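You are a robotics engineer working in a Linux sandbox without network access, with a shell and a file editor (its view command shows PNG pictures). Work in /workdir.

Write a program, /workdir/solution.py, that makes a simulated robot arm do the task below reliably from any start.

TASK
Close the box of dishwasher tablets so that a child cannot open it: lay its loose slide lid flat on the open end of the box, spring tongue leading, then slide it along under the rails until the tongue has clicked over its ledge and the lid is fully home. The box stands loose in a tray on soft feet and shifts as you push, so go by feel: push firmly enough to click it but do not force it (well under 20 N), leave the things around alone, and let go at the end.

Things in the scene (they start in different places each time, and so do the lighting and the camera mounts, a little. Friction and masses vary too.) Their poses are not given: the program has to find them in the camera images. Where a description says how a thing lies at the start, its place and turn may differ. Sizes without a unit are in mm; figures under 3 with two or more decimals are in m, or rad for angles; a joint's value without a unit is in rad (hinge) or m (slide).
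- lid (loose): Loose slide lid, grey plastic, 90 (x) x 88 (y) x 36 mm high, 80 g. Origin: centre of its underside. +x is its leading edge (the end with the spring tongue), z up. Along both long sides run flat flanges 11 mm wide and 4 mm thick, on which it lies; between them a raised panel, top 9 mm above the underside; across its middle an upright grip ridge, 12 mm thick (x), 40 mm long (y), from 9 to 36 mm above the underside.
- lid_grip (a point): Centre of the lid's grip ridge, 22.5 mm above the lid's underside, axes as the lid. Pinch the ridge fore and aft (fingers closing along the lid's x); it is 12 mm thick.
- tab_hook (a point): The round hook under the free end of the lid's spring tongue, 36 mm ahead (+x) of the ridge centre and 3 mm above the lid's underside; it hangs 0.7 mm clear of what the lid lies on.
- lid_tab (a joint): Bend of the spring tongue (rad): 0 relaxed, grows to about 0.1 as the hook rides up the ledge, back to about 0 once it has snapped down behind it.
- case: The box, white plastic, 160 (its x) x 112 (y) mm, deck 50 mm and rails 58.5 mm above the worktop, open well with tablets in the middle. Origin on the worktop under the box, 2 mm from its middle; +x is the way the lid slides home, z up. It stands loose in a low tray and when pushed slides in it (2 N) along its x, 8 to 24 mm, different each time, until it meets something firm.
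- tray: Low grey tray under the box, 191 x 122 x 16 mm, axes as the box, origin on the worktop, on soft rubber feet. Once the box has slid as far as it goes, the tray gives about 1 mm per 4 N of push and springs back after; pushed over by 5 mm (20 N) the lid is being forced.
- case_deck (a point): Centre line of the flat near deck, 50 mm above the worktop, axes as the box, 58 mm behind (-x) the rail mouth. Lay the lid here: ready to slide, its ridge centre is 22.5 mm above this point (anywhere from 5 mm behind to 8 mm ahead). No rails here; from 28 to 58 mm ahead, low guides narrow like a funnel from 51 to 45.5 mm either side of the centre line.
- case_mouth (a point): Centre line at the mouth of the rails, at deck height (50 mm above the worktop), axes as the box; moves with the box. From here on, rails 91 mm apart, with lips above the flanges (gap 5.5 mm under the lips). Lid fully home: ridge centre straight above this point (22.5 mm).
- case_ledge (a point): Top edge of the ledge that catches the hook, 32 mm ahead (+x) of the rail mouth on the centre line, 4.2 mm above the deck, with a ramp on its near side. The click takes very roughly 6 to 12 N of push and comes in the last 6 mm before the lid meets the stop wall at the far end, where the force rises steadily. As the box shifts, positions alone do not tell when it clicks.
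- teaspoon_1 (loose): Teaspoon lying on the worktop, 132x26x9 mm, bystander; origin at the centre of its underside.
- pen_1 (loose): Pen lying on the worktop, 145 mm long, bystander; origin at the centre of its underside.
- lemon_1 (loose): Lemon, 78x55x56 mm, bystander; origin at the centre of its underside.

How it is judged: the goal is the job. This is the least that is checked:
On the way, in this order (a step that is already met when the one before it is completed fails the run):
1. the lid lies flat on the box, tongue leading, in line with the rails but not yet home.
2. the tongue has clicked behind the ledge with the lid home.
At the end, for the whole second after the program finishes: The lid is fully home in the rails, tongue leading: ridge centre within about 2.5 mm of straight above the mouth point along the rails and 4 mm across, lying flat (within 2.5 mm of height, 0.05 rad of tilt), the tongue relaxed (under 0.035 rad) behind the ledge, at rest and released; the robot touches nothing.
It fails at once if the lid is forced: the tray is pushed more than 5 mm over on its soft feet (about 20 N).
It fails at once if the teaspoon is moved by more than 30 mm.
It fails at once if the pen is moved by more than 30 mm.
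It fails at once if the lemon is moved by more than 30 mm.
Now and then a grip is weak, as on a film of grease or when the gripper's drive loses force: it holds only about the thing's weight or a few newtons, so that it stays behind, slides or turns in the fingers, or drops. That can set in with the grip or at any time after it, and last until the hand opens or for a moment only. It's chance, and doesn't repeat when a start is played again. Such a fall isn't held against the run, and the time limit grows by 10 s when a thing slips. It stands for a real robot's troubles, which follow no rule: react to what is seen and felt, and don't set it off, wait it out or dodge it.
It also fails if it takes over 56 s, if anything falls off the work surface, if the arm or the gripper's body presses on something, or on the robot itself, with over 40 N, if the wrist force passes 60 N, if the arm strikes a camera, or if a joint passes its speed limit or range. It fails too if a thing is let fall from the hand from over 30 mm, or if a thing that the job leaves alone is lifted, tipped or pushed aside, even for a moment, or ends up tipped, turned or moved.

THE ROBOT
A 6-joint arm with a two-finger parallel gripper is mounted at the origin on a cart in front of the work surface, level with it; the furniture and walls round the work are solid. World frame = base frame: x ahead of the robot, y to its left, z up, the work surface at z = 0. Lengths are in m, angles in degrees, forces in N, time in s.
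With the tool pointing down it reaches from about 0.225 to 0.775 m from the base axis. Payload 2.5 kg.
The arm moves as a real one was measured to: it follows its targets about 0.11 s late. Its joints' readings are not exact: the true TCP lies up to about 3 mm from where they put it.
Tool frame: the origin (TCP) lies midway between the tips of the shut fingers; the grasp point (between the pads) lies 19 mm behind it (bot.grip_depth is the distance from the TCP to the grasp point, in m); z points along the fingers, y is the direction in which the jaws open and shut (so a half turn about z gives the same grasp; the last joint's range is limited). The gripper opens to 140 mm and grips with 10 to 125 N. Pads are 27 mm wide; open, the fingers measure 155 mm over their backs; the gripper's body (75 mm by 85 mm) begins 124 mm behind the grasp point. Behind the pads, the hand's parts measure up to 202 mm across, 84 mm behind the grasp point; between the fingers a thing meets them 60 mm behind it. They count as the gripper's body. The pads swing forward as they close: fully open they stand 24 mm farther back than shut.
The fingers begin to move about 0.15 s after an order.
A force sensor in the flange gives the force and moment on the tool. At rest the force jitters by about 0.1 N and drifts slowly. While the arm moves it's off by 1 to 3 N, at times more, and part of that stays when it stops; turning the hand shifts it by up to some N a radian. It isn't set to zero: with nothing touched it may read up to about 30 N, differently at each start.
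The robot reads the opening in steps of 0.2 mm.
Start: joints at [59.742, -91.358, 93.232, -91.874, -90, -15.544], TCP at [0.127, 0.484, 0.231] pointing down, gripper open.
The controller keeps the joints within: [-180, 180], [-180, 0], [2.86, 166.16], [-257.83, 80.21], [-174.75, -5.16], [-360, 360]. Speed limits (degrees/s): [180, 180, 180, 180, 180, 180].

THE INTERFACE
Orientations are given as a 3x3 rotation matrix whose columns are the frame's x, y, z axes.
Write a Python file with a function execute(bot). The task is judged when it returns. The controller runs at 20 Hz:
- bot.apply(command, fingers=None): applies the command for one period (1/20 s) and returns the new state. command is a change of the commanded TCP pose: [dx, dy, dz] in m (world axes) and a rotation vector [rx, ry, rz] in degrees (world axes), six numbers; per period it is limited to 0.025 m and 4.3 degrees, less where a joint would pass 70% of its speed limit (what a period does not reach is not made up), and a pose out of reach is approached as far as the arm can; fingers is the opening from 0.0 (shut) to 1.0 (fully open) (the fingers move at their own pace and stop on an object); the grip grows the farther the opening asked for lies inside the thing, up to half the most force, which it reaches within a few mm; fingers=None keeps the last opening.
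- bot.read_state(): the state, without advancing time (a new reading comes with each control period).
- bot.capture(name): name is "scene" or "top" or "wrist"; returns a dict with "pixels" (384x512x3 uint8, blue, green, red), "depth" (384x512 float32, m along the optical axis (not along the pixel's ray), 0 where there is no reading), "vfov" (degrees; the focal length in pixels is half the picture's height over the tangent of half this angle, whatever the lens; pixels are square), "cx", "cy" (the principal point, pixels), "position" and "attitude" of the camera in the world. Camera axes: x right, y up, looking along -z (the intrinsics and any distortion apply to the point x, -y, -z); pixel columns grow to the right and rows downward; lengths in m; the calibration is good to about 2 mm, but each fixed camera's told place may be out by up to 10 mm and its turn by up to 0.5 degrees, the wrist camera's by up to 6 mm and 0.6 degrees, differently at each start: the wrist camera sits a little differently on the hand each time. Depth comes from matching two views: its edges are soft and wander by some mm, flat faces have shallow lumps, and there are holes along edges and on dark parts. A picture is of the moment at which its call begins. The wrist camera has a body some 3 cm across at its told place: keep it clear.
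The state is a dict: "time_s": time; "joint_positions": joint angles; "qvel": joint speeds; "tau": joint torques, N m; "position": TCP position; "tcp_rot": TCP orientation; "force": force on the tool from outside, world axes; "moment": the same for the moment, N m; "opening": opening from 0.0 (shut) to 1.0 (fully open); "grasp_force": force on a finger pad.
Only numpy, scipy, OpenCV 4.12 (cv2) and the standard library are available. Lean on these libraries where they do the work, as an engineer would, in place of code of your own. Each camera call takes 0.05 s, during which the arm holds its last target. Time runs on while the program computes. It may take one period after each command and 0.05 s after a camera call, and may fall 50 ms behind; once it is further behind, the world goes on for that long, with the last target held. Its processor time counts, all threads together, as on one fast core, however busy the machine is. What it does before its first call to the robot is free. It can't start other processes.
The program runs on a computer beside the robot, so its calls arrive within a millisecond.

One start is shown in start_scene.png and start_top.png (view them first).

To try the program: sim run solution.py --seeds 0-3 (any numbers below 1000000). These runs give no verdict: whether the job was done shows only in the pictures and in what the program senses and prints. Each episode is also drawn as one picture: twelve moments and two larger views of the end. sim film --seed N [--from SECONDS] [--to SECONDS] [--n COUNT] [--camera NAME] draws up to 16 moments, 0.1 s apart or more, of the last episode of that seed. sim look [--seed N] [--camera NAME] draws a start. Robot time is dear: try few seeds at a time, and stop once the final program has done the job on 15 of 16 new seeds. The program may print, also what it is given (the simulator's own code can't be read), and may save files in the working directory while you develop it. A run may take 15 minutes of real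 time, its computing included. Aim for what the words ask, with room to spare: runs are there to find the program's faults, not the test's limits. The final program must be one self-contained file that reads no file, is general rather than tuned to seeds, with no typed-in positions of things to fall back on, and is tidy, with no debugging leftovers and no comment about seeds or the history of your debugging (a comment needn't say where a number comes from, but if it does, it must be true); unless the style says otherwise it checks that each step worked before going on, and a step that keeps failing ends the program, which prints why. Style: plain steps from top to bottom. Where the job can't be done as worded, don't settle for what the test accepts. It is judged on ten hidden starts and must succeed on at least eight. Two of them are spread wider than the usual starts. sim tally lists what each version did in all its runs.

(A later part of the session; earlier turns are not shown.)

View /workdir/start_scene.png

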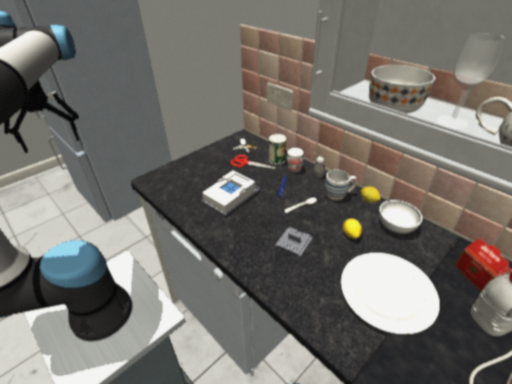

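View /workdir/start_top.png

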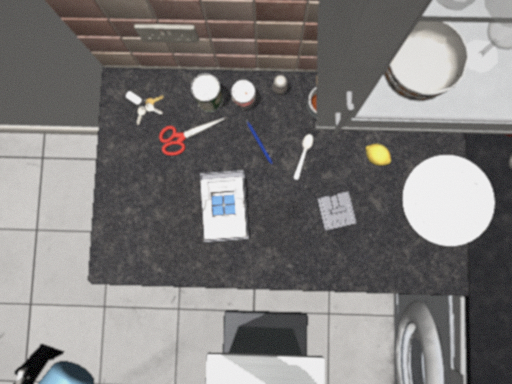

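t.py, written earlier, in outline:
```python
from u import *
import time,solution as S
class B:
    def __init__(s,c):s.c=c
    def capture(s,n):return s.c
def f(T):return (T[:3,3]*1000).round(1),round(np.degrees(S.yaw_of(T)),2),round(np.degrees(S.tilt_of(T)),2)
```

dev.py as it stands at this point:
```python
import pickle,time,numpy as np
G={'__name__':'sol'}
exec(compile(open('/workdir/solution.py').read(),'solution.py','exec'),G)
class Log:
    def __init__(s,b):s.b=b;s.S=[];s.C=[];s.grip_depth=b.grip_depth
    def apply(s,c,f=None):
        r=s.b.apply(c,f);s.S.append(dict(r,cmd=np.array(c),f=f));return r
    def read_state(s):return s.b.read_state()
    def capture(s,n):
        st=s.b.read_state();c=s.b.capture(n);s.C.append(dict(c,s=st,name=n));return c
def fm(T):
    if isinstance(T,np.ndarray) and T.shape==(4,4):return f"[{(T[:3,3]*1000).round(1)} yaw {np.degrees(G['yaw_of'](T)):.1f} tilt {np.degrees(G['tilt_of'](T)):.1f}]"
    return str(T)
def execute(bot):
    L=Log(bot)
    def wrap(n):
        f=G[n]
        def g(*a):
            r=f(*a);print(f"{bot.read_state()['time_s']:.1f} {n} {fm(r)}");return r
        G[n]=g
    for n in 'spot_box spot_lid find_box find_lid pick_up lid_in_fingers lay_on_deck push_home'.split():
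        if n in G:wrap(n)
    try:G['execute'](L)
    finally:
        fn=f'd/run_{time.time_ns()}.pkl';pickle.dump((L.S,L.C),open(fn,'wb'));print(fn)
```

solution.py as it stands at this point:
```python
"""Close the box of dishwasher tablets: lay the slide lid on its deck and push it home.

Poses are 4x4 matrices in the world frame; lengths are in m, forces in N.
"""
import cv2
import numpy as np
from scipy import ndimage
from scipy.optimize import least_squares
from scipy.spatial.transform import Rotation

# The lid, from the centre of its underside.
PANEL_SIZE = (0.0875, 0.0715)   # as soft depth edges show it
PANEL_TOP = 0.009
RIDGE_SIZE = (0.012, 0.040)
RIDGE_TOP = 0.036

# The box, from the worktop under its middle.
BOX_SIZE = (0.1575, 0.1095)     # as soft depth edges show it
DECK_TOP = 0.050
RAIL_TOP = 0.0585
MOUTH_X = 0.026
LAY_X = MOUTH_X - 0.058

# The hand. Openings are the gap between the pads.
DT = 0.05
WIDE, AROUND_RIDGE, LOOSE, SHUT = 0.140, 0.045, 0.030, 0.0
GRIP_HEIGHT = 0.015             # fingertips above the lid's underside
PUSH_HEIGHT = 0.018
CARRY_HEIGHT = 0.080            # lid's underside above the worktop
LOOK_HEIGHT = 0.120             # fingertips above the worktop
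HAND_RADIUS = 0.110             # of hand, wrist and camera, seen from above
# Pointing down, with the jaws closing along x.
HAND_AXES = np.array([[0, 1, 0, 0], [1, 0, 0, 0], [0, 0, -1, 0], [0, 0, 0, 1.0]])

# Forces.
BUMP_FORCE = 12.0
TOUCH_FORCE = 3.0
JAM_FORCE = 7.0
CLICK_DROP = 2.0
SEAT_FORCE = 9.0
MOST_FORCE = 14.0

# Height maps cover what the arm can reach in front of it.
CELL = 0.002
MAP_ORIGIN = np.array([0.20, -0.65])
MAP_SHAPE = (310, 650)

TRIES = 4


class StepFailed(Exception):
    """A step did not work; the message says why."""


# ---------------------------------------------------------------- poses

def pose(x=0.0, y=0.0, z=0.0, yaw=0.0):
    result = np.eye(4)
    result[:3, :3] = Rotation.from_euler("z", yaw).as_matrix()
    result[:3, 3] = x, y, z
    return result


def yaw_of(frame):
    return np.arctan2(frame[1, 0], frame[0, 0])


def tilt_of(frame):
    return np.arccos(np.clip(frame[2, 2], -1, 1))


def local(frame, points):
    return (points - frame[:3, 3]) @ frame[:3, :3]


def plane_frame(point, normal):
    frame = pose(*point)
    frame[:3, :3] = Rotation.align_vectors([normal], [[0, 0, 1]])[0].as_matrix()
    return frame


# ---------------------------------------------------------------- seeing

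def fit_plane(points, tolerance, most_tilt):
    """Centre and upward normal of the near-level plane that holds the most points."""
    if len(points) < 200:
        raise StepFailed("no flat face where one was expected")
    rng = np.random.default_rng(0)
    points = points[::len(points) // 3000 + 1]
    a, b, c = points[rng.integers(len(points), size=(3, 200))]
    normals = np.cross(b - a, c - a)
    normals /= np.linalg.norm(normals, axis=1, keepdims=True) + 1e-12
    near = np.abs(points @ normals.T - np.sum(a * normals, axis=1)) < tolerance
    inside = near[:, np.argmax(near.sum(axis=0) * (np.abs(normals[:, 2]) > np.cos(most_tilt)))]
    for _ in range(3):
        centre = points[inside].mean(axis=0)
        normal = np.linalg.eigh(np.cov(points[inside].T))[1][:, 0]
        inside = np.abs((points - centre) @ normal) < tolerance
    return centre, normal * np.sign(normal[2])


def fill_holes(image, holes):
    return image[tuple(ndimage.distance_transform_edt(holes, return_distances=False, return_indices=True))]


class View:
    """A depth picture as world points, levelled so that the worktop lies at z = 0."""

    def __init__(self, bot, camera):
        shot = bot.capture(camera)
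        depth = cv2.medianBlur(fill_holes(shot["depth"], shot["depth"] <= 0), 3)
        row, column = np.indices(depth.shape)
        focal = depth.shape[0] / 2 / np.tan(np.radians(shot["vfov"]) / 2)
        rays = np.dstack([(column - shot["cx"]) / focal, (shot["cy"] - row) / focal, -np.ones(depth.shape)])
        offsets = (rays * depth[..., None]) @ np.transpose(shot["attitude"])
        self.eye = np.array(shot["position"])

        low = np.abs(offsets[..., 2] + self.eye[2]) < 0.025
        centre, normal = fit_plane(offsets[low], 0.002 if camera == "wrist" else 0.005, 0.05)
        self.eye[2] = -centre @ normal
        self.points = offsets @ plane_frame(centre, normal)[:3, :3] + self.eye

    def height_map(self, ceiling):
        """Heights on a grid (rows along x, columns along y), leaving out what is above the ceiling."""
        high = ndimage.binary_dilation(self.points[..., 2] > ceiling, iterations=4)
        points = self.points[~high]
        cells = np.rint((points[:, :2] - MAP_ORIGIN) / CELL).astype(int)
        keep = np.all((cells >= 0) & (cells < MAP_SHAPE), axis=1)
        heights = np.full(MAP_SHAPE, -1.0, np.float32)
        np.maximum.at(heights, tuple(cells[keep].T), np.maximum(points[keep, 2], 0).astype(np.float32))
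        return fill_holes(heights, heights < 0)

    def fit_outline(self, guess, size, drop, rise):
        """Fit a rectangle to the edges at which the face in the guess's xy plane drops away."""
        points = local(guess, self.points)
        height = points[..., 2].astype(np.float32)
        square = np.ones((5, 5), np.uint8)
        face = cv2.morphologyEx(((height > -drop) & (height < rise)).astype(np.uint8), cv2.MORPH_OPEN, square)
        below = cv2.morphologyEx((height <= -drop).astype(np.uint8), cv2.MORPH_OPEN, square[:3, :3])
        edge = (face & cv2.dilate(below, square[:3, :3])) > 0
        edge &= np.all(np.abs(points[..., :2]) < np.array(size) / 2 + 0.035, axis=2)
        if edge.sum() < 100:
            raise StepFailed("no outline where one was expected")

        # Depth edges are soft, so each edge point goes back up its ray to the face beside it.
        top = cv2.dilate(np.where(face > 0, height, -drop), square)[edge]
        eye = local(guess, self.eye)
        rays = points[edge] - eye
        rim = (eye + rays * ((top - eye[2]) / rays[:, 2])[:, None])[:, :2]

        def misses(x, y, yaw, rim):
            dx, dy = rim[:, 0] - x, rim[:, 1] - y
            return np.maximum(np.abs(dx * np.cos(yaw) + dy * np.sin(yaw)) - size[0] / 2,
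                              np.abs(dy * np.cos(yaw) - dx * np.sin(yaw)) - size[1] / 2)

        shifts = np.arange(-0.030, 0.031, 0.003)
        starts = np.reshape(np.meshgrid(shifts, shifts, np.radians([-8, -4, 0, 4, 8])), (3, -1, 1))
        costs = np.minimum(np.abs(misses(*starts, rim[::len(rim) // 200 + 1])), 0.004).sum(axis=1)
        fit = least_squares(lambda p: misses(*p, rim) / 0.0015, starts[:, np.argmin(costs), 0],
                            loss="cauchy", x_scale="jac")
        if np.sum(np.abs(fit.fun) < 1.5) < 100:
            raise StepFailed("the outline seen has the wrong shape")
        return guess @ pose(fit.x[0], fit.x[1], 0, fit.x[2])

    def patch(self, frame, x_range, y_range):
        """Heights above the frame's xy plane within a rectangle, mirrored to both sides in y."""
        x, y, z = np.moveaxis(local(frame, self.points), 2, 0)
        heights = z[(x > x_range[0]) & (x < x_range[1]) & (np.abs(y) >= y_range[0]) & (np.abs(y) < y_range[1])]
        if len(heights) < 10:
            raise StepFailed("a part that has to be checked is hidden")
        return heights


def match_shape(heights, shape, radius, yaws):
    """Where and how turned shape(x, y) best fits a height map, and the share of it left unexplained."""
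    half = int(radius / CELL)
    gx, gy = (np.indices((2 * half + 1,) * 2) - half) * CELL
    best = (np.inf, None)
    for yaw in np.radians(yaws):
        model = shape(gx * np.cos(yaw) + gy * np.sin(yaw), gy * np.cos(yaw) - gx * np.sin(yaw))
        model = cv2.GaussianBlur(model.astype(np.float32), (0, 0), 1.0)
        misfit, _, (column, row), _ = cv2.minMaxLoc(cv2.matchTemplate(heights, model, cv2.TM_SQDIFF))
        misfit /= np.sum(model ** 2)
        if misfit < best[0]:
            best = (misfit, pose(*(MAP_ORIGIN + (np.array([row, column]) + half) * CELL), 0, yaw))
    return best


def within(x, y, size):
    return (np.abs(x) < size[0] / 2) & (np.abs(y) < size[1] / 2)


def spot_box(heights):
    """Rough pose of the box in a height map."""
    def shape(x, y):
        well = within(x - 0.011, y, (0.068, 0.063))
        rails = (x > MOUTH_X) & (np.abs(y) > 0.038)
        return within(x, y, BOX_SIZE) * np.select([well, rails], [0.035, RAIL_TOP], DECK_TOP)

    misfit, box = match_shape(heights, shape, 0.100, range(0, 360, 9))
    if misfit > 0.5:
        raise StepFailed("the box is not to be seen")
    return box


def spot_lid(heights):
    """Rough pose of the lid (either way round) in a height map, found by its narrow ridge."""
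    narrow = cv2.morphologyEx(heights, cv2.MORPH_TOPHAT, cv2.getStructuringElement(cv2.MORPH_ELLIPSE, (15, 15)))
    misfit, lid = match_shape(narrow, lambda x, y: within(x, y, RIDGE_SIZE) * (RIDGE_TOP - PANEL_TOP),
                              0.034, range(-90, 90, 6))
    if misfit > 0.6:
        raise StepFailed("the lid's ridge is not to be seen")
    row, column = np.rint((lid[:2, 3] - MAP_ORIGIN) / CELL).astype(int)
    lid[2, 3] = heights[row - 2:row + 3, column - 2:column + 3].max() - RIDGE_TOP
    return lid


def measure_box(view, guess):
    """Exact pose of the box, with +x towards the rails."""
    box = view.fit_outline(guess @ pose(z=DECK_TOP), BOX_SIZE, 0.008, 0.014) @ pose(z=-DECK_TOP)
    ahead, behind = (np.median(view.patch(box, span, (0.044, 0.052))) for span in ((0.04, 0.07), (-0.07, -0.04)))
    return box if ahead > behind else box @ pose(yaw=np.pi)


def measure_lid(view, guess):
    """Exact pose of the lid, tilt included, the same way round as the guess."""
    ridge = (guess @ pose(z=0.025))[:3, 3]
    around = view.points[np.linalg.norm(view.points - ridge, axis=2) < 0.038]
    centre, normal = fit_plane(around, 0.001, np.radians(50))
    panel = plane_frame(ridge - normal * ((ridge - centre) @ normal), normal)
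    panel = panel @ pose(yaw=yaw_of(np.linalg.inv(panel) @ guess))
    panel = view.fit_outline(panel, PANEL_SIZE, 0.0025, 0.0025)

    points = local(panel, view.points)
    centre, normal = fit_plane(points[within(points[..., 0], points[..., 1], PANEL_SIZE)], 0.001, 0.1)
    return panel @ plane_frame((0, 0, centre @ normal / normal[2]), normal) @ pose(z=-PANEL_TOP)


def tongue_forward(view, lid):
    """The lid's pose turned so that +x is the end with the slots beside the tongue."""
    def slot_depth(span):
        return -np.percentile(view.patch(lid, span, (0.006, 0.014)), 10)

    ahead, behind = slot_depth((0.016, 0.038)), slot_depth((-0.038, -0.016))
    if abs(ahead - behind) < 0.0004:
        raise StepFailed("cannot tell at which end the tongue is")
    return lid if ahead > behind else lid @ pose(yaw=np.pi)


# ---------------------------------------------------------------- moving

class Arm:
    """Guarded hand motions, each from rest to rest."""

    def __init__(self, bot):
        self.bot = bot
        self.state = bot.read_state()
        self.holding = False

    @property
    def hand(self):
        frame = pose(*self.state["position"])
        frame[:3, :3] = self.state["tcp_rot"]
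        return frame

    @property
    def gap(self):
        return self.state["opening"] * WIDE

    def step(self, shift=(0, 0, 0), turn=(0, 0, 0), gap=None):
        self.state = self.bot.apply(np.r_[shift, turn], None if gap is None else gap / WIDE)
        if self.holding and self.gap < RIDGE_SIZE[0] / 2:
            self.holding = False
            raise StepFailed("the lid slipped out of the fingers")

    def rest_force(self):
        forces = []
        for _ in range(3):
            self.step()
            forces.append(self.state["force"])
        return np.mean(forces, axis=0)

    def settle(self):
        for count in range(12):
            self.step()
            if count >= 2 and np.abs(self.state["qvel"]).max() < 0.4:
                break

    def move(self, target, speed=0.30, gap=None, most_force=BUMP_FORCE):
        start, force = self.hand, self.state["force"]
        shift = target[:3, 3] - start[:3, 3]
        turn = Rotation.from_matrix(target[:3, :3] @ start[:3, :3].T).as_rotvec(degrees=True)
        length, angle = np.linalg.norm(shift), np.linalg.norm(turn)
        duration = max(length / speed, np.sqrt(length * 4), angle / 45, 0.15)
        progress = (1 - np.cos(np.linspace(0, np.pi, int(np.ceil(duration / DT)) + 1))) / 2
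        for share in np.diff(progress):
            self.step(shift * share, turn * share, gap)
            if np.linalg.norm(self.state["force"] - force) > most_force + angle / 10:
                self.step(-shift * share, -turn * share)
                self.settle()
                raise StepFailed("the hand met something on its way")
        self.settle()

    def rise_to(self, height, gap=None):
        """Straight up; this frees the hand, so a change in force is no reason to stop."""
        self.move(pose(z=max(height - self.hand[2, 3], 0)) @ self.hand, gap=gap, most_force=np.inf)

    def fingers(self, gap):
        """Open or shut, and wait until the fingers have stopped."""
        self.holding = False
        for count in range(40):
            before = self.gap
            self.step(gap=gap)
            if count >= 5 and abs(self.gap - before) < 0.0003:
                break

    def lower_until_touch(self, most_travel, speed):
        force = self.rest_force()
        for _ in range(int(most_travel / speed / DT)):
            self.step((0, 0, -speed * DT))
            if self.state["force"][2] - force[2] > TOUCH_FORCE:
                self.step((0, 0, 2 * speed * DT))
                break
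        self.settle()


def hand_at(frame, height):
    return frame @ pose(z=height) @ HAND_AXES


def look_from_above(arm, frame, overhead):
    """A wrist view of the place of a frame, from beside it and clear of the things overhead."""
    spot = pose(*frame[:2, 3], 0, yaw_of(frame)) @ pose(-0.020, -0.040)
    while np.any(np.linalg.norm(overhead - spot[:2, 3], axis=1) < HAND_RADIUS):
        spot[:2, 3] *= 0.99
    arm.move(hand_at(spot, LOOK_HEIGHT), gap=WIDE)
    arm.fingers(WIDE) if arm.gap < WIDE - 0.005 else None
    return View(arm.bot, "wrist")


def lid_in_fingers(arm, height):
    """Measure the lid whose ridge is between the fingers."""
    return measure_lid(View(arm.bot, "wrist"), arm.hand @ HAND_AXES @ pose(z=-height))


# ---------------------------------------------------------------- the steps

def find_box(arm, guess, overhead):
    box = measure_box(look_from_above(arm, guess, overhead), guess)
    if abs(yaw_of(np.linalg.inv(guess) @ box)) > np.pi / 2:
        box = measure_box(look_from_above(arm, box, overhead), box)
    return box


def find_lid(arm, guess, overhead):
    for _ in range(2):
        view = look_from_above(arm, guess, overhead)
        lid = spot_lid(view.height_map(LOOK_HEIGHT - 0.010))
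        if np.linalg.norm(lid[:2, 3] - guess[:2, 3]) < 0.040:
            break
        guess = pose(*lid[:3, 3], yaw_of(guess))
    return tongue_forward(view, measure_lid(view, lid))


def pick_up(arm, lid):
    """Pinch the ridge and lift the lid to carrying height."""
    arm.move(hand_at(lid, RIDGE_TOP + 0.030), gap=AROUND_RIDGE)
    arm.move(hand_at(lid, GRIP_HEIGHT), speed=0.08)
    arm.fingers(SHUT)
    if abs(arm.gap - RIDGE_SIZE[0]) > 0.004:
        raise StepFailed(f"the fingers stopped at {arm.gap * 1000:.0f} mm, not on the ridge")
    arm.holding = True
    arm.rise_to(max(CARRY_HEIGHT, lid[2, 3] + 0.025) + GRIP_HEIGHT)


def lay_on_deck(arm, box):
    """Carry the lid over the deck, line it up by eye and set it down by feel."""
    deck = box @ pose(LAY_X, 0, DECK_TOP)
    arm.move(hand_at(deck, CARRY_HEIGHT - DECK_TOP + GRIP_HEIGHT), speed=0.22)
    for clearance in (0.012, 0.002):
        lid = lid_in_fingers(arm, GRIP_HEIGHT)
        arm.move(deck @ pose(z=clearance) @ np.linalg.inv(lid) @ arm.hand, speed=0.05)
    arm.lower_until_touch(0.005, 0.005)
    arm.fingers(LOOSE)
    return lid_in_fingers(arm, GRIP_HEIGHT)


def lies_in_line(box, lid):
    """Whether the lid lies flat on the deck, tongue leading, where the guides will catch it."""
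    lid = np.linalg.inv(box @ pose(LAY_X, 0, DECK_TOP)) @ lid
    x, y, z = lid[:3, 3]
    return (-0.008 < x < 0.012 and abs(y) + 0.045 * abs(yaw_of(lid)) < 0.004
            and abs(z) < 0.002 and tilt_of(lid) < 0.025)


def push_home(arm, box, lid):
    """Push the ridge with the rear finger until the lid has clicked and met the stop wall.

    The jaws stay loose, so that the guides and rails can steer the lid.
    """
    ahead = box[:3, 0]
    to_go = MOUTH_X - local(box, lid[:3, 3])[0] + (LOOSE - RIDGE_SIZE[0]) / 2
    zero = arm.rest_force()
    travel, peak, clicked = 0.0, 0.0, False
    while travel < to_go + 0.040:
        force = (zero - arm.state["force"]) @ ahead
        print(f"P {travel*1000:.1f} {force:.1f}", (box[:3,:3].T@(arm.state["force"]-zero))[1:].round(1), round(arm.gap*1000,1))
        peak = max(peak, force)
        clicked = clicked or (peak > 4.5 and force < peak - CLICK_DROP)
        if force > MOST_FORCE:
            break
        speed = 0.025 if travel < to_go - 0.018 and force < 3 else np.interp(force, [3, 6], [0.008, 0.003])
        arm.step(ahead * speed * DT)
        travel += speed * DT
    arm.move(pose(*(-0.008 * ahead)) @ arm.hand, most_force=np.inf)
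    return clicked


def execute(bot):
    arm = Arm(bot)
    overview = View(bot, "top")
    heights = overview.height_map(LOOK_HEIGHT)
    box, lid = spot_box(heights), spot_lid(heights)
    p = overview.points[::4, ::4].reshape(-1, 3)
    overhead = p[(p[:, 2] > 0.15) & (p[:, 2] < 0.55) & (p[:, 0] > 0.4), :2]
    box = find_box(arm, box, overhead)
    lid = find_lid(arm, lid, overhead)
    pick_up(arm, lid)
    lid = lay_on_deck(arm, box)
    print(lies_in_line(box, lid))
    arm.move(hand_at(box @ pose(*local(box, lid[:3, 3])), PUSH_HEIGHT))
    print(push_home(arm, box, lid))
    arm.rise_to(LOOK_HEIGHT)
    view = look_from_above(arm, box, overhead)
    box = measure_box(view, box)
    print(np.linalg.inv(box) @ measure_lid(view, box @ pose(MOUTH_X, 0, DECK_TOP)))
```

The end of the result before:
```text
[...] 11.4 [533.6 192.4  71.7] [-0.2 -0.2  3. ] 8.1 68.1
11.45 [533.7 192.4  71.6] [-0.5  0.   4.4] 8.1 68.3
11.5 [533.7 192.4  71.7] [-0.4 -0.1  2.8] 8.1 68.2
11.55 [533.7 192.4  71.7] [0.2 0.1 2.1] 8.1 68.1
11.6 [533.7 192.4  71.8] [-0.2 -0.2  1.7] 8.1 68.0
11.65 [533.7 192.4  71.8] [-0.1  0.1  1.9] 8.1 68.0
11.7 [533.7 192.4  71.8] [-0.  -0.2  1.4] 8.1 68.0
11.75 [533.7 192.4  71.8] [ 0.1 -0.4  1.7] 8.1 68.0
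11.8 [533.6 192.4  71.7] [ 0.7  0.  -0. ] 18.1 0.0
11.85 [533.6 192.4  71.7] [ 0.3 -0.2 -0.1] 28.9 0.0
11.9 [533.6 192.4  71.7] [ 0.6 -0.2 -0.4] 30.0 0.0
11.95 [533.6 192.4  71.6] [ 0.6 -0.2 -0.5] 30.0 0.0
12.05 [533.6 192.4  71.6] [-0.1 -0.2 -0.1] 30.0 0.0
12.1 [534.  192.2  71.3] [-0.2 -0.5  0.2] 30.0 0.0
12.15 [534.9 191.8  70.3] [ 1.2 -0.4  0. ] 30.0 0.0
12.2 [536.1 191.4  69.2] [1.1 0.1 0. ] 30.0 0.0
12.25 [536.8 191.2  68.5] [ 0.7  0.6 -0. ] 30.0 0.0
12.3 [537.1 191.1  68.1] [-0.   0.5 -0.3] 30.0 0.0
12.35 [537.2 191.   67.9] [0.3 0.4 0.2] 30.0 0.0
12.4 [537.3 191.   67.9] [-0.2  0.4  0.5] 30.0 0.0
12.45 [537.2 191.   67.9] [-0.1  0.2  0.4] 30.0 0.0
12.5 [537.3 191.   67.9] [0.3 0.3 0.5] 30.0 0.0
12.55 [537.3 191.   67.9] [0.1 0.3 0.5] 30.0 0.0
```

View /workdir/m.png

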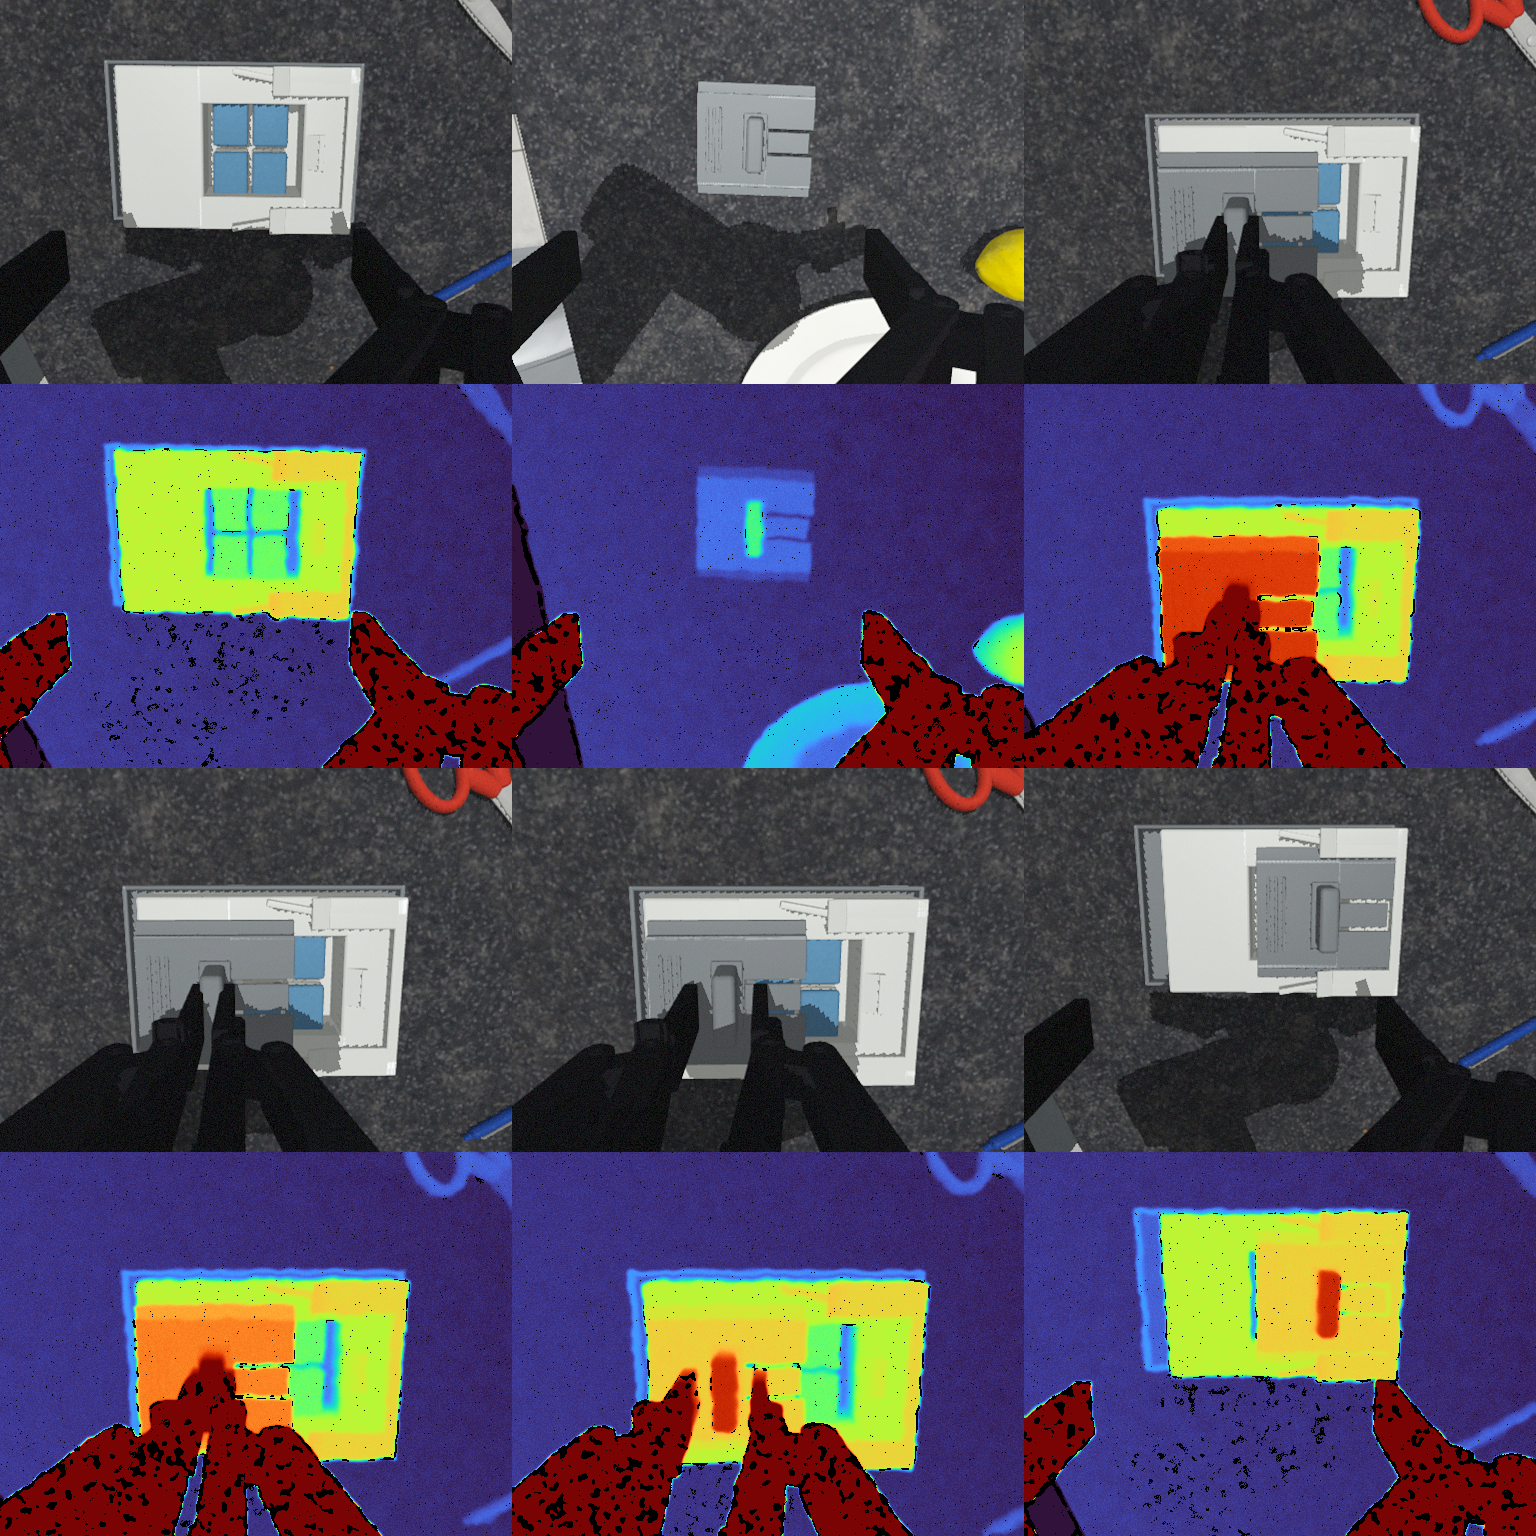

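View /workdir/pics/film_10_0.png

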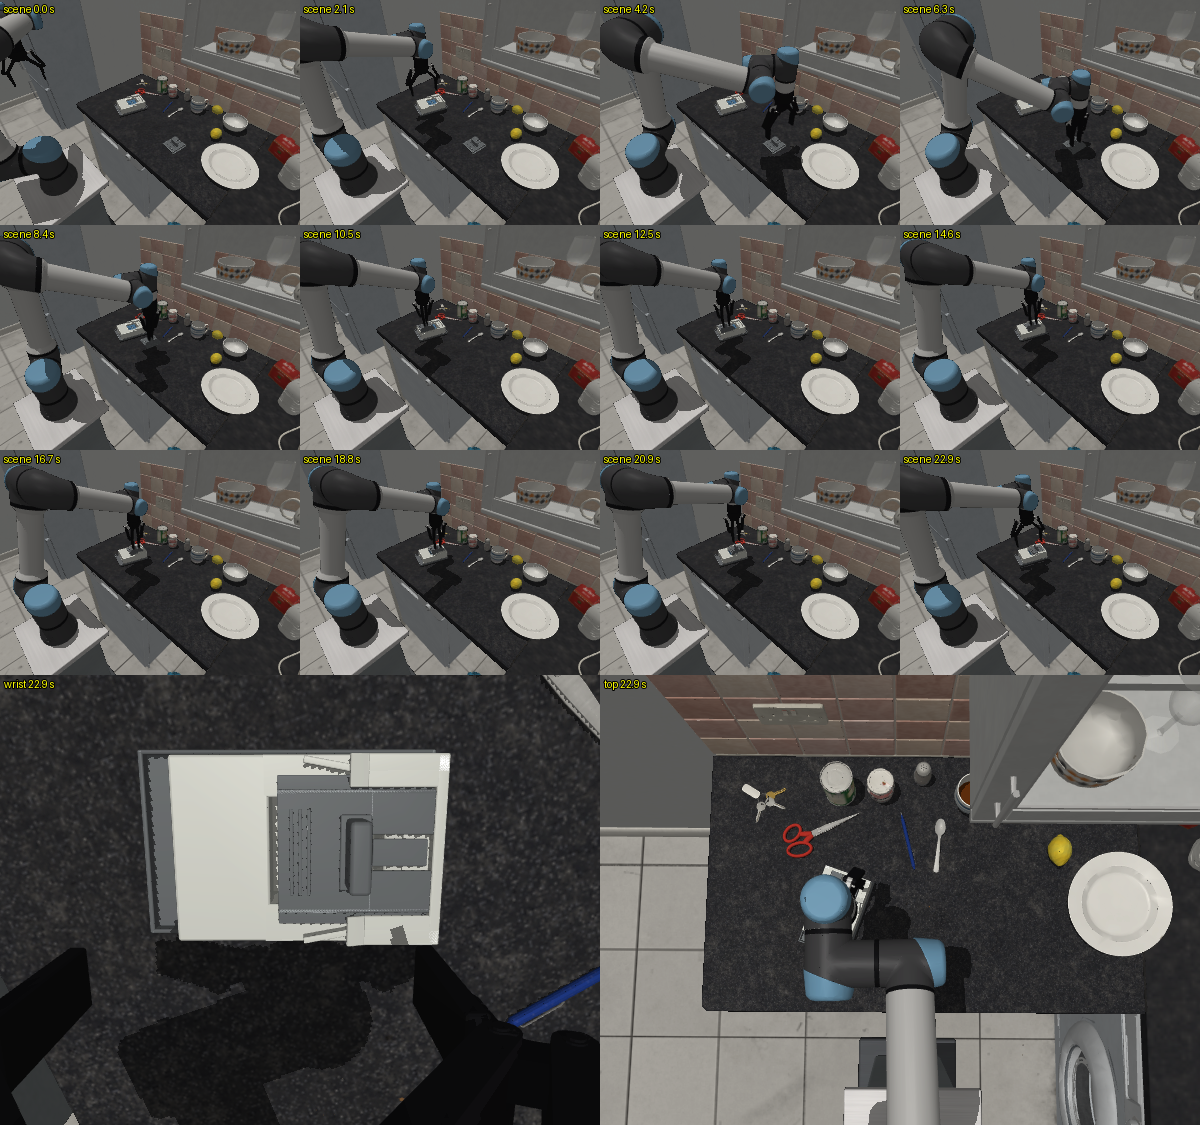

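```bash
cd /workdir; python3 - <<'E'
s=open('solution.py').read()
s=s[:s.index('# ---------------------------------------------------------------- moving')]
s=s.replace('MOUTH_X = 0.026','MOUTH_X = 0.027')
a=s.index('# Forces.');b=s.index('# Height maps cover')
s=s[:a]+'''# Forces.
FIRM_GRIP = 25.0
BUMP_FORCE = 12.0
TOUCH_FORCE = 3.0
CLICK_PEAK, CLICK_DROP = 4.5, 3.0
SEAT_FORCE = 6.0                # rise after the click that shows the stop wall
PUSH_LIMITS = (14.0, 15.5, 15.5)

'''+s[b:]
s=s.replace('''LOOK_HEIGHT = 0.120             # fingertips above the worktop
''','''CLEAR_HEIGHT, LOOK_HEIGHT, SEARCH_HEIGHT = 0.100, 0.120, 0.220     # fingertips above the worktop
''')
a=s.index('def measure_box');b=s.index('    centre, normal = fit_plane(around')
s=s[:a]+'''def measure_box(view, guess):
    """Exact pose of the box, the same way round as the guess."""
    return view.fit_outline(guess @ pose(z=DECK_TOP), BOX_SIZE, 0.008, 0.014) @ pose(z=-DECK_TOP)


def rails_are_ahead(view, box):
    ahead, behind = (np.median(view.patch(box, span, (0.044, 0.052))) for span in ((0.04, 0.07), (-0.07, -0.04)))
    return ahead > behind


def measure_lid(view, guess):
    """Exact pose of the lid, tilt included, the same way round as the guess."""
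    middle = (guess @ pose(z=PANEL_TOP))[:3, 3]
    offsets = view.points - middle
    around = view.points[(np.linalg.norm(offsets[..., :2], axis=2) < 0.033) & (np.abs(offsets[..., 2]) < 0.035)]
'''+s[b:]
s=s.replace('plane_frame(ridge - normal * ((ridge - centre) @ normal), normal)','plane_frame(middle - normal * ((middle - centre) @ normal), normal)')
s+='''def lies_in_line(box, lid):
    """Whether the lid lies flat on the box, tongue leading, between the guides or the rails."""
    lid = np.linalg.inv(box @ pose(z=DECK_TOP)) @ lid
    front_offset = (lid @ pose(PANEL_SIZE[0] / 2))[1, 3]
    return (lid[0, 3] > LAY_X - 0.008 and abs(front_offset) < 0.004 and abs(yaw_of(lid)) < 0.06
            and abs(lid[2, 3]) < 0.002 and tilt_of(lid) < 0.03)


def is_home(view, box, lid):
    """Whether the ridge stands over the rail mouth and the tongue has sprung back level."""
    short_by = MOUTH_X - local(box, lid[:3, 3])[0]
    tongue_lift = np.median(view.patch(lid, (0.031, 0.038), (0, 0.005))) - PANEL_TOP
    print(f"Lid {short_by * 1000:.1f} mm short of home, tongue {tongue_lift * 1000:.1f} mm up.")
    return lies_in_line(box, lid) and short_by < 0.002 and tongue_lift < 0.001


# ---------------------------------------------------------------- moving

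class Arm:
    """Guarded hand motions, each from rest to rest."""

    def __init__(self, bot):
        self.bot = bot
        self.state = bot.read_state()
        self.holding = False

    @property
    def hand(self):
        frame = pose(*self.state["position"])
        frame[:3, :3] = self.state["tcp_rot"]
        return frame

    @property
    def gap(self):
        return self.state["opening"] * WIDE

    def step(self, shift=(0, 0, 0), turn=(0, 0, 0), gap=None):
        self.state = self.bot.apply(np.r_[shift, turn], None if gap is None else gap / WIDE)
        if self.holding and self.gap < RIDGE_SIZE[0] / 3:
            self.holding = False
            raise StepFailed("the lid slipped out of the fingers")

    def rest_force(self):
        forces = []
        for _ in range(3):
            self.step()
            forces.append(self.state["force"])
        return np.mean(forces, axis=0)

    def settle(self):
        """Wait until arm and fingers are still."""
        for count in range(20):
            gap = self.gap
            self.step()
            if count >= 3 and np.abs(self.state["qvel"]).max() < 0.4 and abs(self.gap - gap) < 0.0005:
                break

    def move(self, target, speed=0.30, gap=None, most_force=BUMP_FORCE):
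        start, force = self.hand, self.state["force"]
        shift = target[:3, 3] - start[:3, 3]
        turn = Rotation.from_matrix(target[:3, :3] @ start[:3, :3].T).as_rotvec(degrees=True)
        if abs(turn[2]) > 90 and abs(self.state["joint_positions"][5] - turn[2]) > 300:
            turn *= 1 - 360 / np.linalg.norm(turn)      # the other way round, to spare the last joint
        length, angle = np.linalg.norm(shift), np.linalg.norm(turn)
        duration = max(length / speed, np.sqrt(length * 4), angle / 50, 0.15)
        progress = (1 - np.cos(np.linspace(0, np.pi, int(np.ceil(duration / DT)) + 1))) / 2
        for share in np.diff(progress):
            self.step(shift * share, turn * share, gap)
            # Turning the hand shifts the force reading, hence the allowance.
            if np.linalg.norm(self.state["force"] - force) > most_force + angle / 10:
                self.step(-shift * share, -turn * share)
                self.settle()
                raise StepFailed("the hand met something on its way")
        self.settle()

    def rise_to(self, height, gap=None):
        if self.hand[2, 3] < height:
            self.move(pose(z=height - self.hand[2, 3]) @ self.hand, gap=gap, most_force=2 * BUMP_FORCE)

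    def fingers(self, gap):
        """Open or shut the fingers gently."""
        self.holding = False
        for between in np.linspace(self.gap, gap, int(abs(gap - self.gap) / 0.004) + 2)[1:]:
            self.step(gap=between)
        self.settle()

    def lower_until_touch(self, most_travel, speed):
        force = self.rest_force()
        for _ in range(int(most_travel / speed / DT)):
            self.step((0, 0, -speed * DT))
            if self.state["force"][2] - force[2] > TOUCH_FORCE:
                self.step((0, 0, 2 * speed * DT))
                break
        self.settle()


def hand_at(frame, height):
    return frame @ pose(z=height) @ HAND_AXES


def below_hand(arm):
    """Roughly where a lid is whose ridge is between the fingers."""
    x, y, z = arm.hand[:3, 3]
    return pose(x, y, z - GRIP_HEIGHT, yaw_of(arm.hand @ HAND_AXES))


def lid_in_fingers(arm):
    return measure_lid(View(arm.bot, "wrist"), below_hand(arm))


def look_from_above(arm, frame, overhead, height=LOOK_HEIGHT):
    """A wrist view of a frame's place, with the hand beside it and clear of the things overhead."""
    spot = pose(*frame[:2, 3], 0, yaw_of(frame)) @ pose(-0.020, -0.040)
    while np.any(np.linalg.norm(overhead - spot[:2, 3], axis=1) < HAND_RADIUS):
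        spot[:2, 3] *= 0.99
    arm.move(hand_at(spot, height), gap=WIDE)
    return View(arm.bot, "wrist")


def straddle_ridge(arm, lid, height):
    """Bring the open fingers fore and aft of the ridge."""
    if local(lid, arm.hand[:3, 3])[2] > RIDGE_TOP + 0.010:
        arm.move(hand_at(lid, RIDGE_TOP + 0.030), gap=AROUND_RIDGE)
    arm.move(hand_at(lid, height), speed=0.06)


# ---------------------------------------------------------------- the steps

def survey(bot):
    """Rough poses of box and lid from the top camera, and the xy points of tall or overhanging things."""
    view = View(bot, "top")
    heights = view.height_map(LOOK_HEIGHT)
    points = view.points[::4, ::4].reshape(-1, 3)
    beyond_arm = points[:, 0] > bot.read_state()["position"][0] + 0.25
    overhead = points[beyond_arm & (points[:, 2] > LOOK_HEIGHT) & (points[:, 2] < 0.65), :2]
    return spot_box(heights), spot_lid(heights), overhead


def find_box(arm, guess, overhead):
    for _ in range(2):
        view = look_from_above(arm, guess, overhead)
        box = measure_box(view, guess)
        if rails_are_ahead(view, box):
            return box
        guess = box @ pose(yaw=np.pi)
    raise StepFailed("cannot tell at which end of the box the rails are")


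def find_lid(arm, guess, overhead):
    """Measure the lid from close by; if it is not at the guess, search from higher up."""
    height, trouble = LOOK_HEIGHT, "it does not keep its place"
    for _ in range(TRIES):
        view = look_from_above(arm, guess, overhead, height)
        try:
            lid = spot_lid(view.height_map(LOOK_HEIGHT - 0.010))
            if height == LOOK_HEIGHT and np.linalg.norm(lid[:2, 3] - guess[:2, 3]) < 0.040:
                return tongue_forward(view, measure_lid(view, lid))
            guess, height = lid, LOOK_HEIGHT
        except StepFailed as why:
            height, trouble = SEARCH_HEIGHT, why
    raise StepFailed(f"cannot find the lid: {trouble}")


def pick_up(arm, lid):
    """Pinch the ridge and lift the lid; if it slides or turns in the fingers, bring it back down."""
    straddle_ridge(arm, lid, GRIP_HEIGHT)
    arm.fingers(SHUT)
    if abs(arm.gap - RIDGE_SIZE[0]) > 0.006 or arm.state["grasp_force"] < FIRM_GRIP:
        raise StepFailed("no firm grip on the ridge")
    arm.holding = True
    gripped_at = arm.hand
    arm.rise_to(max(CARRY_HEIGHT, lid[2, 3] + 0.025) + GRIP_HEIGHT)

    lift = arm.hand[2, 3] - gripped_at[2, 3]
    slip = np.linalg.inv(pose(z=lift) @ lid) @ lid_in_fingers(arm)
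    sag = -slip[2, 3] + PANEL_SIZE[0] / 2 * np.sin(tilt_of(slip))
    if sag > 0.005:
        arm.move(pose(z=min(sag + 0.003, lift)) @ gripped_at, speed=0.10)
        raise StepFailed("the lid slid in the fingers")


def lay_on_deck(arm, box):
    """Carry the lid over the deck, line it up by eye, set it down by feel and loosen the grip."""
    deck = box @ pose(LAY_X, 0, DECK_TOP)
    arm.move(hand_at(deck, CARRY_HEIGHT - DECK_TOP + GRIP_HEIGHT), speed=0.22)
    for clearance in (0.012, 0.002):
        arm.move(deck @ pose(z=clearance) @ np.linalg.inv(lid_in_fingers(arm)) @ arm.hand, speed=0.05)
    arm.lower_until_touch(0.005, 0.005)
    arm.fingers(LOOSE)
    lid = lid_in_fingers(arm)
    if not lies_in_line(box, lid):
        raise StepFailed("the lid does not lie flat and in line with the rails")
    return lid


def let_go(arm):
    """Set the lid down if it is still held, open the fingers and rise clear."""
    if arm.holding:
        arm.holding = False
        arm.lower_until_touch(arm.hand[2, 3] - GRIP_HEIGHT, 0.010)
    arm.fingers(AROUND_RIDGE)
    arm.rise_to(max(CLEAR_HEIGHT, min(arm.hand[2, 3] + 0.030, LOOK_HEIGHT)))


def put_lid_on_box(arm, box, lid, overhead):
    for _ in range(TRIES):
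        lid = find_lid(arm, lid, overhead)
        if lies_in_line(box, lid):
            return box, lid
        try:
            pick_up(arm, lid)
            return box, lay_on_deck(arm, box)
        except StepFailed as why:
            print(f"Laying the lid failed: {why}.")
            lid = below_hand(arm)
            let_go(arm)
        if np.linalg.norm(lid[:2, 3] - box[:2, 3]) < 0.20:      # near enough to have shifted the box
            box = measure_box(look_from_above(arm, box, overhead), box)
    raise StepFailed(f"the lid is not on the box after {TRIES} tries")


def push_lid(arm, box, lid, most_force):
    """Push the ridge with the rear finger until the lid has clicked and met the stop wall.

    The jaws stay loose: the rails leave less play than the arm's error, so they must steer the lid.
    """
    ahead = box[:3, 0]
    slack = (LOOSE - RIDGE_SIZE[0]) / 2
    straddle_ridge(arm, box @ pose(*local(box, lid[:3, 3])), PUSH_HEIGHT)
    arm.fingers(LOOSE)
    zero = arm.rest_force()

    to_go = MOUTH_X - local(box, lid[:3, 3])[0] + slack
    peak, clicked, limit = 0.0, False, most_force
    while to_go > -0.040:                                       # the box may give way by most of this
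        force = (zero - arm.state["force"]) @ ahead
        if not clicked:
            peak = max(peak, force)
            clicked = peak > CLICK_PEAK and force < peak - CLICK_DROP
        if clicked:
            limit = min(limit, max(force, 0) + SEAT_FORCE)
        if force > limit:
            break
        speed = np.interp(force, [3, 6], [0.008, 0.003])
        if to_go > 0.018 and force < 3:
            speed = 0.025
        arm.step(ahead * speed * DT)
        to_go -= speed * DT
    arm.move(pose(*(-slack * ahead)) @ arm.hand, most_force=np.inf)
    print(f"{'Click felt at' if clicked else 'No click felt up to'} {peak:.1f} N; stopped at {force:.1f} N.")


def slide_lid_home(arm, box, lid, overhead):
    for most_force in PUSH_LIMITS:
        try:
            push_lid(arm, box, lid, most_force)
        except StepFailed as why:
            print(f"Pushing failed: {why}.")
        last_seen = below_hand(arm)
        let_go(arm)
        view = look_from_above(arm, box, overhead)
        box = measure_box(view, box)
        lid = measure_lid(view, last_seen)
        if is_home(view, box, lid):
            return
        if not lies_in_line(box, lid):
            raise StepFailed("the lid has left the line of the rails")
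    raise StepFailed(f"the lid is not home after {len(PUSH_LIMITS)} pushes")


def execute(bot):
    arm = Arm(bot)
    try:
        box, lid, overhead = survey(bot)
        box = find_box(arm, box, overhead)
        box, lid = put_lid_on_box(arm, box, lid, overhead)
        slide_lid_home(arm, box, lid, overhead)
        print("The box is closed.")
    except StepFailed as why:
        print(f"Stopped: {why}.")
'''
s=s.replace('return lid if ahead > behind else lid @ pose(yaw=np.pi)\n\n\n\n','return lid if ahead > behind else lid @ pose(yaw=np.pi)\n\n\n')
open('solution.py','w').write(s)
E
sed -i "s/lay_on_deck push_home/lay_on_deck measure_box push_lid/" dev.py
cat > t3.py <<'E'
from t import *
import sys
for fn in sorted(glob.glob('d/run_*')):
  St,C=pickle.load(open(fn,'rb'));c=C[-1]
  h=S.pose(*c['s']['position']);h[:3,:3]=c['s']['tcp_rot'];g=h@S.HAND_AXES@S.pose(.03,.04);g=S.pose(*g[:2,3],0,S.yaw_of(g))
  v=S.View(B(c),'wrist');b=S.measure_box(v,g);l=S.measure_lid(v,b@S.pose(.02,0,.05))
  Q=S.local(b,v.points).reshape(-1,3);q=Q[(Q[:,2]>.08)&(Q[:,2]<.09)&(abs(Q[:,1])<.025)&(abs(Q[:,0]-.027)<.02)]
  print(f(np.linalg.inv(b)@l),'ridge',(q.mean(0)*1000).round(1),S.is_home(v,b,l))
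E
python3 t3.py; sim run dev.py --seeds 1-5
```

```text
Lid -0.8 mm short of home, tongue -0.4 mm up.
(array([27.8,  0.2, 49.8]), np.float64(-0.02), np.float64(0.19)) ridge [26.9  1.1 85. ] True
seed 1: ran (30.41 s, 1.26 s of it while the program computed)
  peaks (forces smoothed over 0.04 s; joint_speed as a share of its limit): {'wrist_N': 10.33, 'joint_speed': 0.6}
  printed:
    0.3 spot_box [[ 430. -152.    0.] yaw 18.0 tilt 0.0]
    0.5 spot_lid [[436.  150.   -6.8] yaw 6.0 tilt 0.0]
    3.2 measure_box [[ 436.5 -158.     0. ] yaw 18.7 tilt 0.0]
    3.2 find_box [[ 436.5 -158.     0. ] yaw 18.7 tilt 0.0]
    5.0 spot_lid [[438.  138.    0.6] yaw -6.0 tilt 0.0]
    5.1 find_lid [[437.3 138.7  -0. ] yaw -0.1 tilt 0.2]
    8.7 lid_in_fingers [[434.5 139.2  78.9] yaw -0.1 tilt 0.3]
    8.7 pick_up None
    10.6 lid_in_fingers [[ 404.9 -167.9   79.2] yaw 18.8 tilt 0.2]
    11.3 lid_in_fingers [[ 407.  -167.9   62.1] yaw 18.4 tilt 0.0]
    13.4 lid_in_fingers [[ 411.2 -175.9  182.1] yaw 23.2 tilt 87.0]
    Laying the lid failed: the lid does not lie flat and in line with the rails.
    15.3 measure_box [[ 436.5 -158.     0. ] yaw 18.7 tilt 0.0]
    16.2 spot_lid [[ 406.  -168.    50.2] yaw 18.0 tilt 0.0]
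    16.2 find_lid [[ 406.  -168.    49.8] yaw 18.0 tilt 0.3]
    Click felt at 9.3 N; stopped at 6.0 N.
    27.2 push_lid None
    29.1 measure_box [[ 458.2 -150.9    0. ] yaw 18.7 tilt 0.0]
    Lid -1.1 mm short of home, tongue -0.3 mm up.
    The box is closed.
    d/run_1799217776136590086.pkl
seed 2: ran (30.07 s, 1.17 s of it while the program computed)
  peaks (forces smoothed over 0.04 s; joint_speed as a share of its limit): {'wrist_N': 11.45, 'joint_speed': 0.32}
  printed:
    0.3 spot_box [[502. 246.   0.] yaw -18.0 tilt 0.0]
    0.5 spot_lid [[ 492.  -206.    -5.1] yaw -36.0 tilt 0.0]
    2.3 measure_box [[500. 242.   0.] yaw -16.2 tilt 0.0]
    2.3 find_box [[500. 242.   0.] yaw -16.2 tilt 0.0]
    4.3 spot_lid [[ 490.  -208.     0.9] yaw -42.0 tilt 0.0]
    4.3 find_lid [[ 489.5 -207.6   -0. ] yaw -44.4 tilt 0.2]
    Laying the lid failed: the lid slipped out of the fingers.
    10.2 spot_lid [[ 482.  -214.     0.5] yaw -36.0 tilt 0.0]
    10.2 find_lid [[ 4.820e+02 -2.134e+02  1.000e-01] yaw -39.6 tilt 0.3]
    13.8 lid_in_fingers [[ 482.1 -213.4   79.4] yaw -39.6 tilt 0.5]
    13.8 pick_up None
    16.2 lid_in_fingers [[470.1 250.5  79.8] yaw -16.2 tilt 0.9]
    16.9 lid_in_fingers [[470.2 250.8  62.1] yaw -16.3 tilt 0.7]
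    18.7 lid_in_fingers [[470.4 250.8  50.1] yaw -16.2 tilt 0.2]
    18.7 lay_on_deck [[470.4 250.8  50.1] yaw -16.2 tilt 0.2]
    Click felt at 9.9 N; stopped at 6.2 N.
    26.8 push_lid None
    28.7 measure_box [[513.4 237.9   0. ] yaw -16.2 tilt 0.0]
    Lid -1.3 mm short of home, tongue -0.1 mm up.
    The box is closed.
    d/run_1799217821630690109.pkl
seed 3: stopped at 26.01 s: the arm or the gripper's body pressed on something with over 40 N (arm wrist2 on wall_unit_left_c3) (26.01 s, 1.0 s of it while the program computed)
  peaks (forces smoothed over 0.04 s; joint_speed as a share of its limit): {'wrist_N': 41.76, 'joint_speed': 0.62}
  printed:
    0.3 spot_box [[ 574. -128.    0.] yaw 0.0 tilt 0.0]
    0.5 spot_lid [[532.  100.   -3.3] yaw -54.0 tilt 0.0]
    3.5 measure_box [[ 575.7 -127.4    0. ] yaw 3.7 tilt 0.0]
    3.5 find_box [[ 575.7 -127.4    0. ] yaw 3.7 tilt 0.0]
    5.1 spot_lid [[536.   98.    0.7] yaw -48.0 tilt 0.0]
    5.2 find_lid [[ 5.36e+02  9.80e+01 -1.00e-01] yaw -48.0 tilt 0.3]
    8.7 lid_in_fingers [[536.5  96.4  79.4] yaw -47.7 tilt 0.4]
    8.7 pick_up None
    10.1 lid_in_fingers [[ 546.7 -129.4   79.8] yaw 3.8 tilt 0.1]
    10.8 lid_in_fingers [[ 545.4 -129.4  191.3] yaw 3.8 tilt 1.1]
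    Laying the lid failed: the hand met something on its way.
    14.2 measure_box [[ 578.1 -127.4    0. ] yaw 3.9 tilt 0.0]
    15.2 spot_lid [[ 546.  -130.    50.7] yaw 6.0 tilt 0.0]
    15.2 find_lid [[ 545.4 -129.9   50.1] yaw 4.0 tilt 0.2]
    Click felt at 10.3 N; stopped at 6.2 N.
    25.4 push_lid None
    d/run_1799217769956077821.pkl
seed 4: ran (28.11 s, 1.11 s of it while the program computed)
  peaks (forces smoothed over 0.04 s; joint_speed as a share of its limit): {'wrist_N': 10.48, 'joint_speed': 0.33}
  printed:
    0.3 spot_box [[532. 170.   0.] yaw -18.0 tilt 0.0]
    0.5 spot_lid [[ 432.  -124.    -1.7] yaw -18.0 tilt 0.0]
    2.6 measure_box [[538.1 167.5   0. ] yaw -16.1 tilt 0.0]
    2.6 find_box [[538.1 167.5   0. ] yaw -16.1 tilt 0.0]
    4.2 spot_lid [[ 442.  -126.     0.5] yaw -12.0 tilt 0.0]
    4.2 find_lid [[ 442. -126.   -0.] yaw -12.0 tilt 0.2]
    7.9 lid_in_fingers [[ 443.6 -125.7   79. ] yaw -12.0 tilt 0.4]
    7.9 pick_up None
    9.6 lid_in_fingers [[509.4 176.   79.3] yaw -16.2 tilt 0.2]
    10.3 lid_in_fingers [[507.1 176.3  62. ] yaw -16.0 tilt 0.3]
    12.2 lid_in_fingers [[508.  175.8 137.6] yaw -16.2 tilt 6.5]
    Laying the lid failed: the lid does not lie flat and in line with the rails.
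    14.0 measure_box [[538.1 167.5   0. ] yaw -16.1 tilt 0.0]
    14.9 spot_lid [[508.  174.   50.8] yaw -18.0 tilt 0.0]
    14.9 find_lid [[508.8 176.4  49.9] yaw -15.9 tilt 0.2]
    Click felt at 9.8 N; stopped at 6.6 N.
    24.7 push_lid None
    26.7 measure_box [[553.1 163.5   0. ] yaw -16.0 tilt 0.0]
    Lid -1.1 mm short of home, tongue -0.2 mm up.
    The box is closed.
    d/run_1799217772407645646.pkl
seed 5: ran (19.87 s, 0.57 s of it while the program computed)
  peaks (forces smoothed over 0.04 s; joint_speed as a share of its limit): {'wrist_N': 31.8, 'joint_speed': 0.69}
  printed:
    0.4 spot_box [[ 576. -258.    0.] yaw -9.0 tilt 0.0]
    0.5 spot_lid [[422.  202.   -6.6] yaw -36.0 tilt 0.0]
    3.8 measure_box [[ 584.3 -253.4   -0. ] yaw -8.3 tilt 0.0]
    3.8 find_box [[ 584.3 -253.4   -0. ] yaw -8.3 tilt 0.0]
    5.9 spot_lid [[428.  202.    0.7] yaw -36.0 tilt 0.0]
    5.9 find_lid [[428.4 203.2   0. ] yaw -32.9 tilt 0.2]
    9.5 lid_in_fingers [[433.  188.5 589.3] yaw -1.9 tilt 86.0]
    9.5 pick_up None
    11.9 lid_in_fingers [[ 547.  -246.8  -46.8] yaw -83.4 tilt 89.1]
    Laying the lid failed: the outline seen has the wrong shape.
    Stopped: the hand met something on its way.
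    d/run_1799217813443430133.pkl
seed 1 drawn, picture: /workdir/pics/film_15_1.png
seed 2 drawn, picture: /workdir/pics/film_15_2.png
seed 3 drawn, picture: /workdir/pics/film_15_3.png
seed 4 drawn, picture: /workdir/pics/film_15_4.png
seed 5 drawn, picture: /workdir/pics/film_15_5.png
5 run
```

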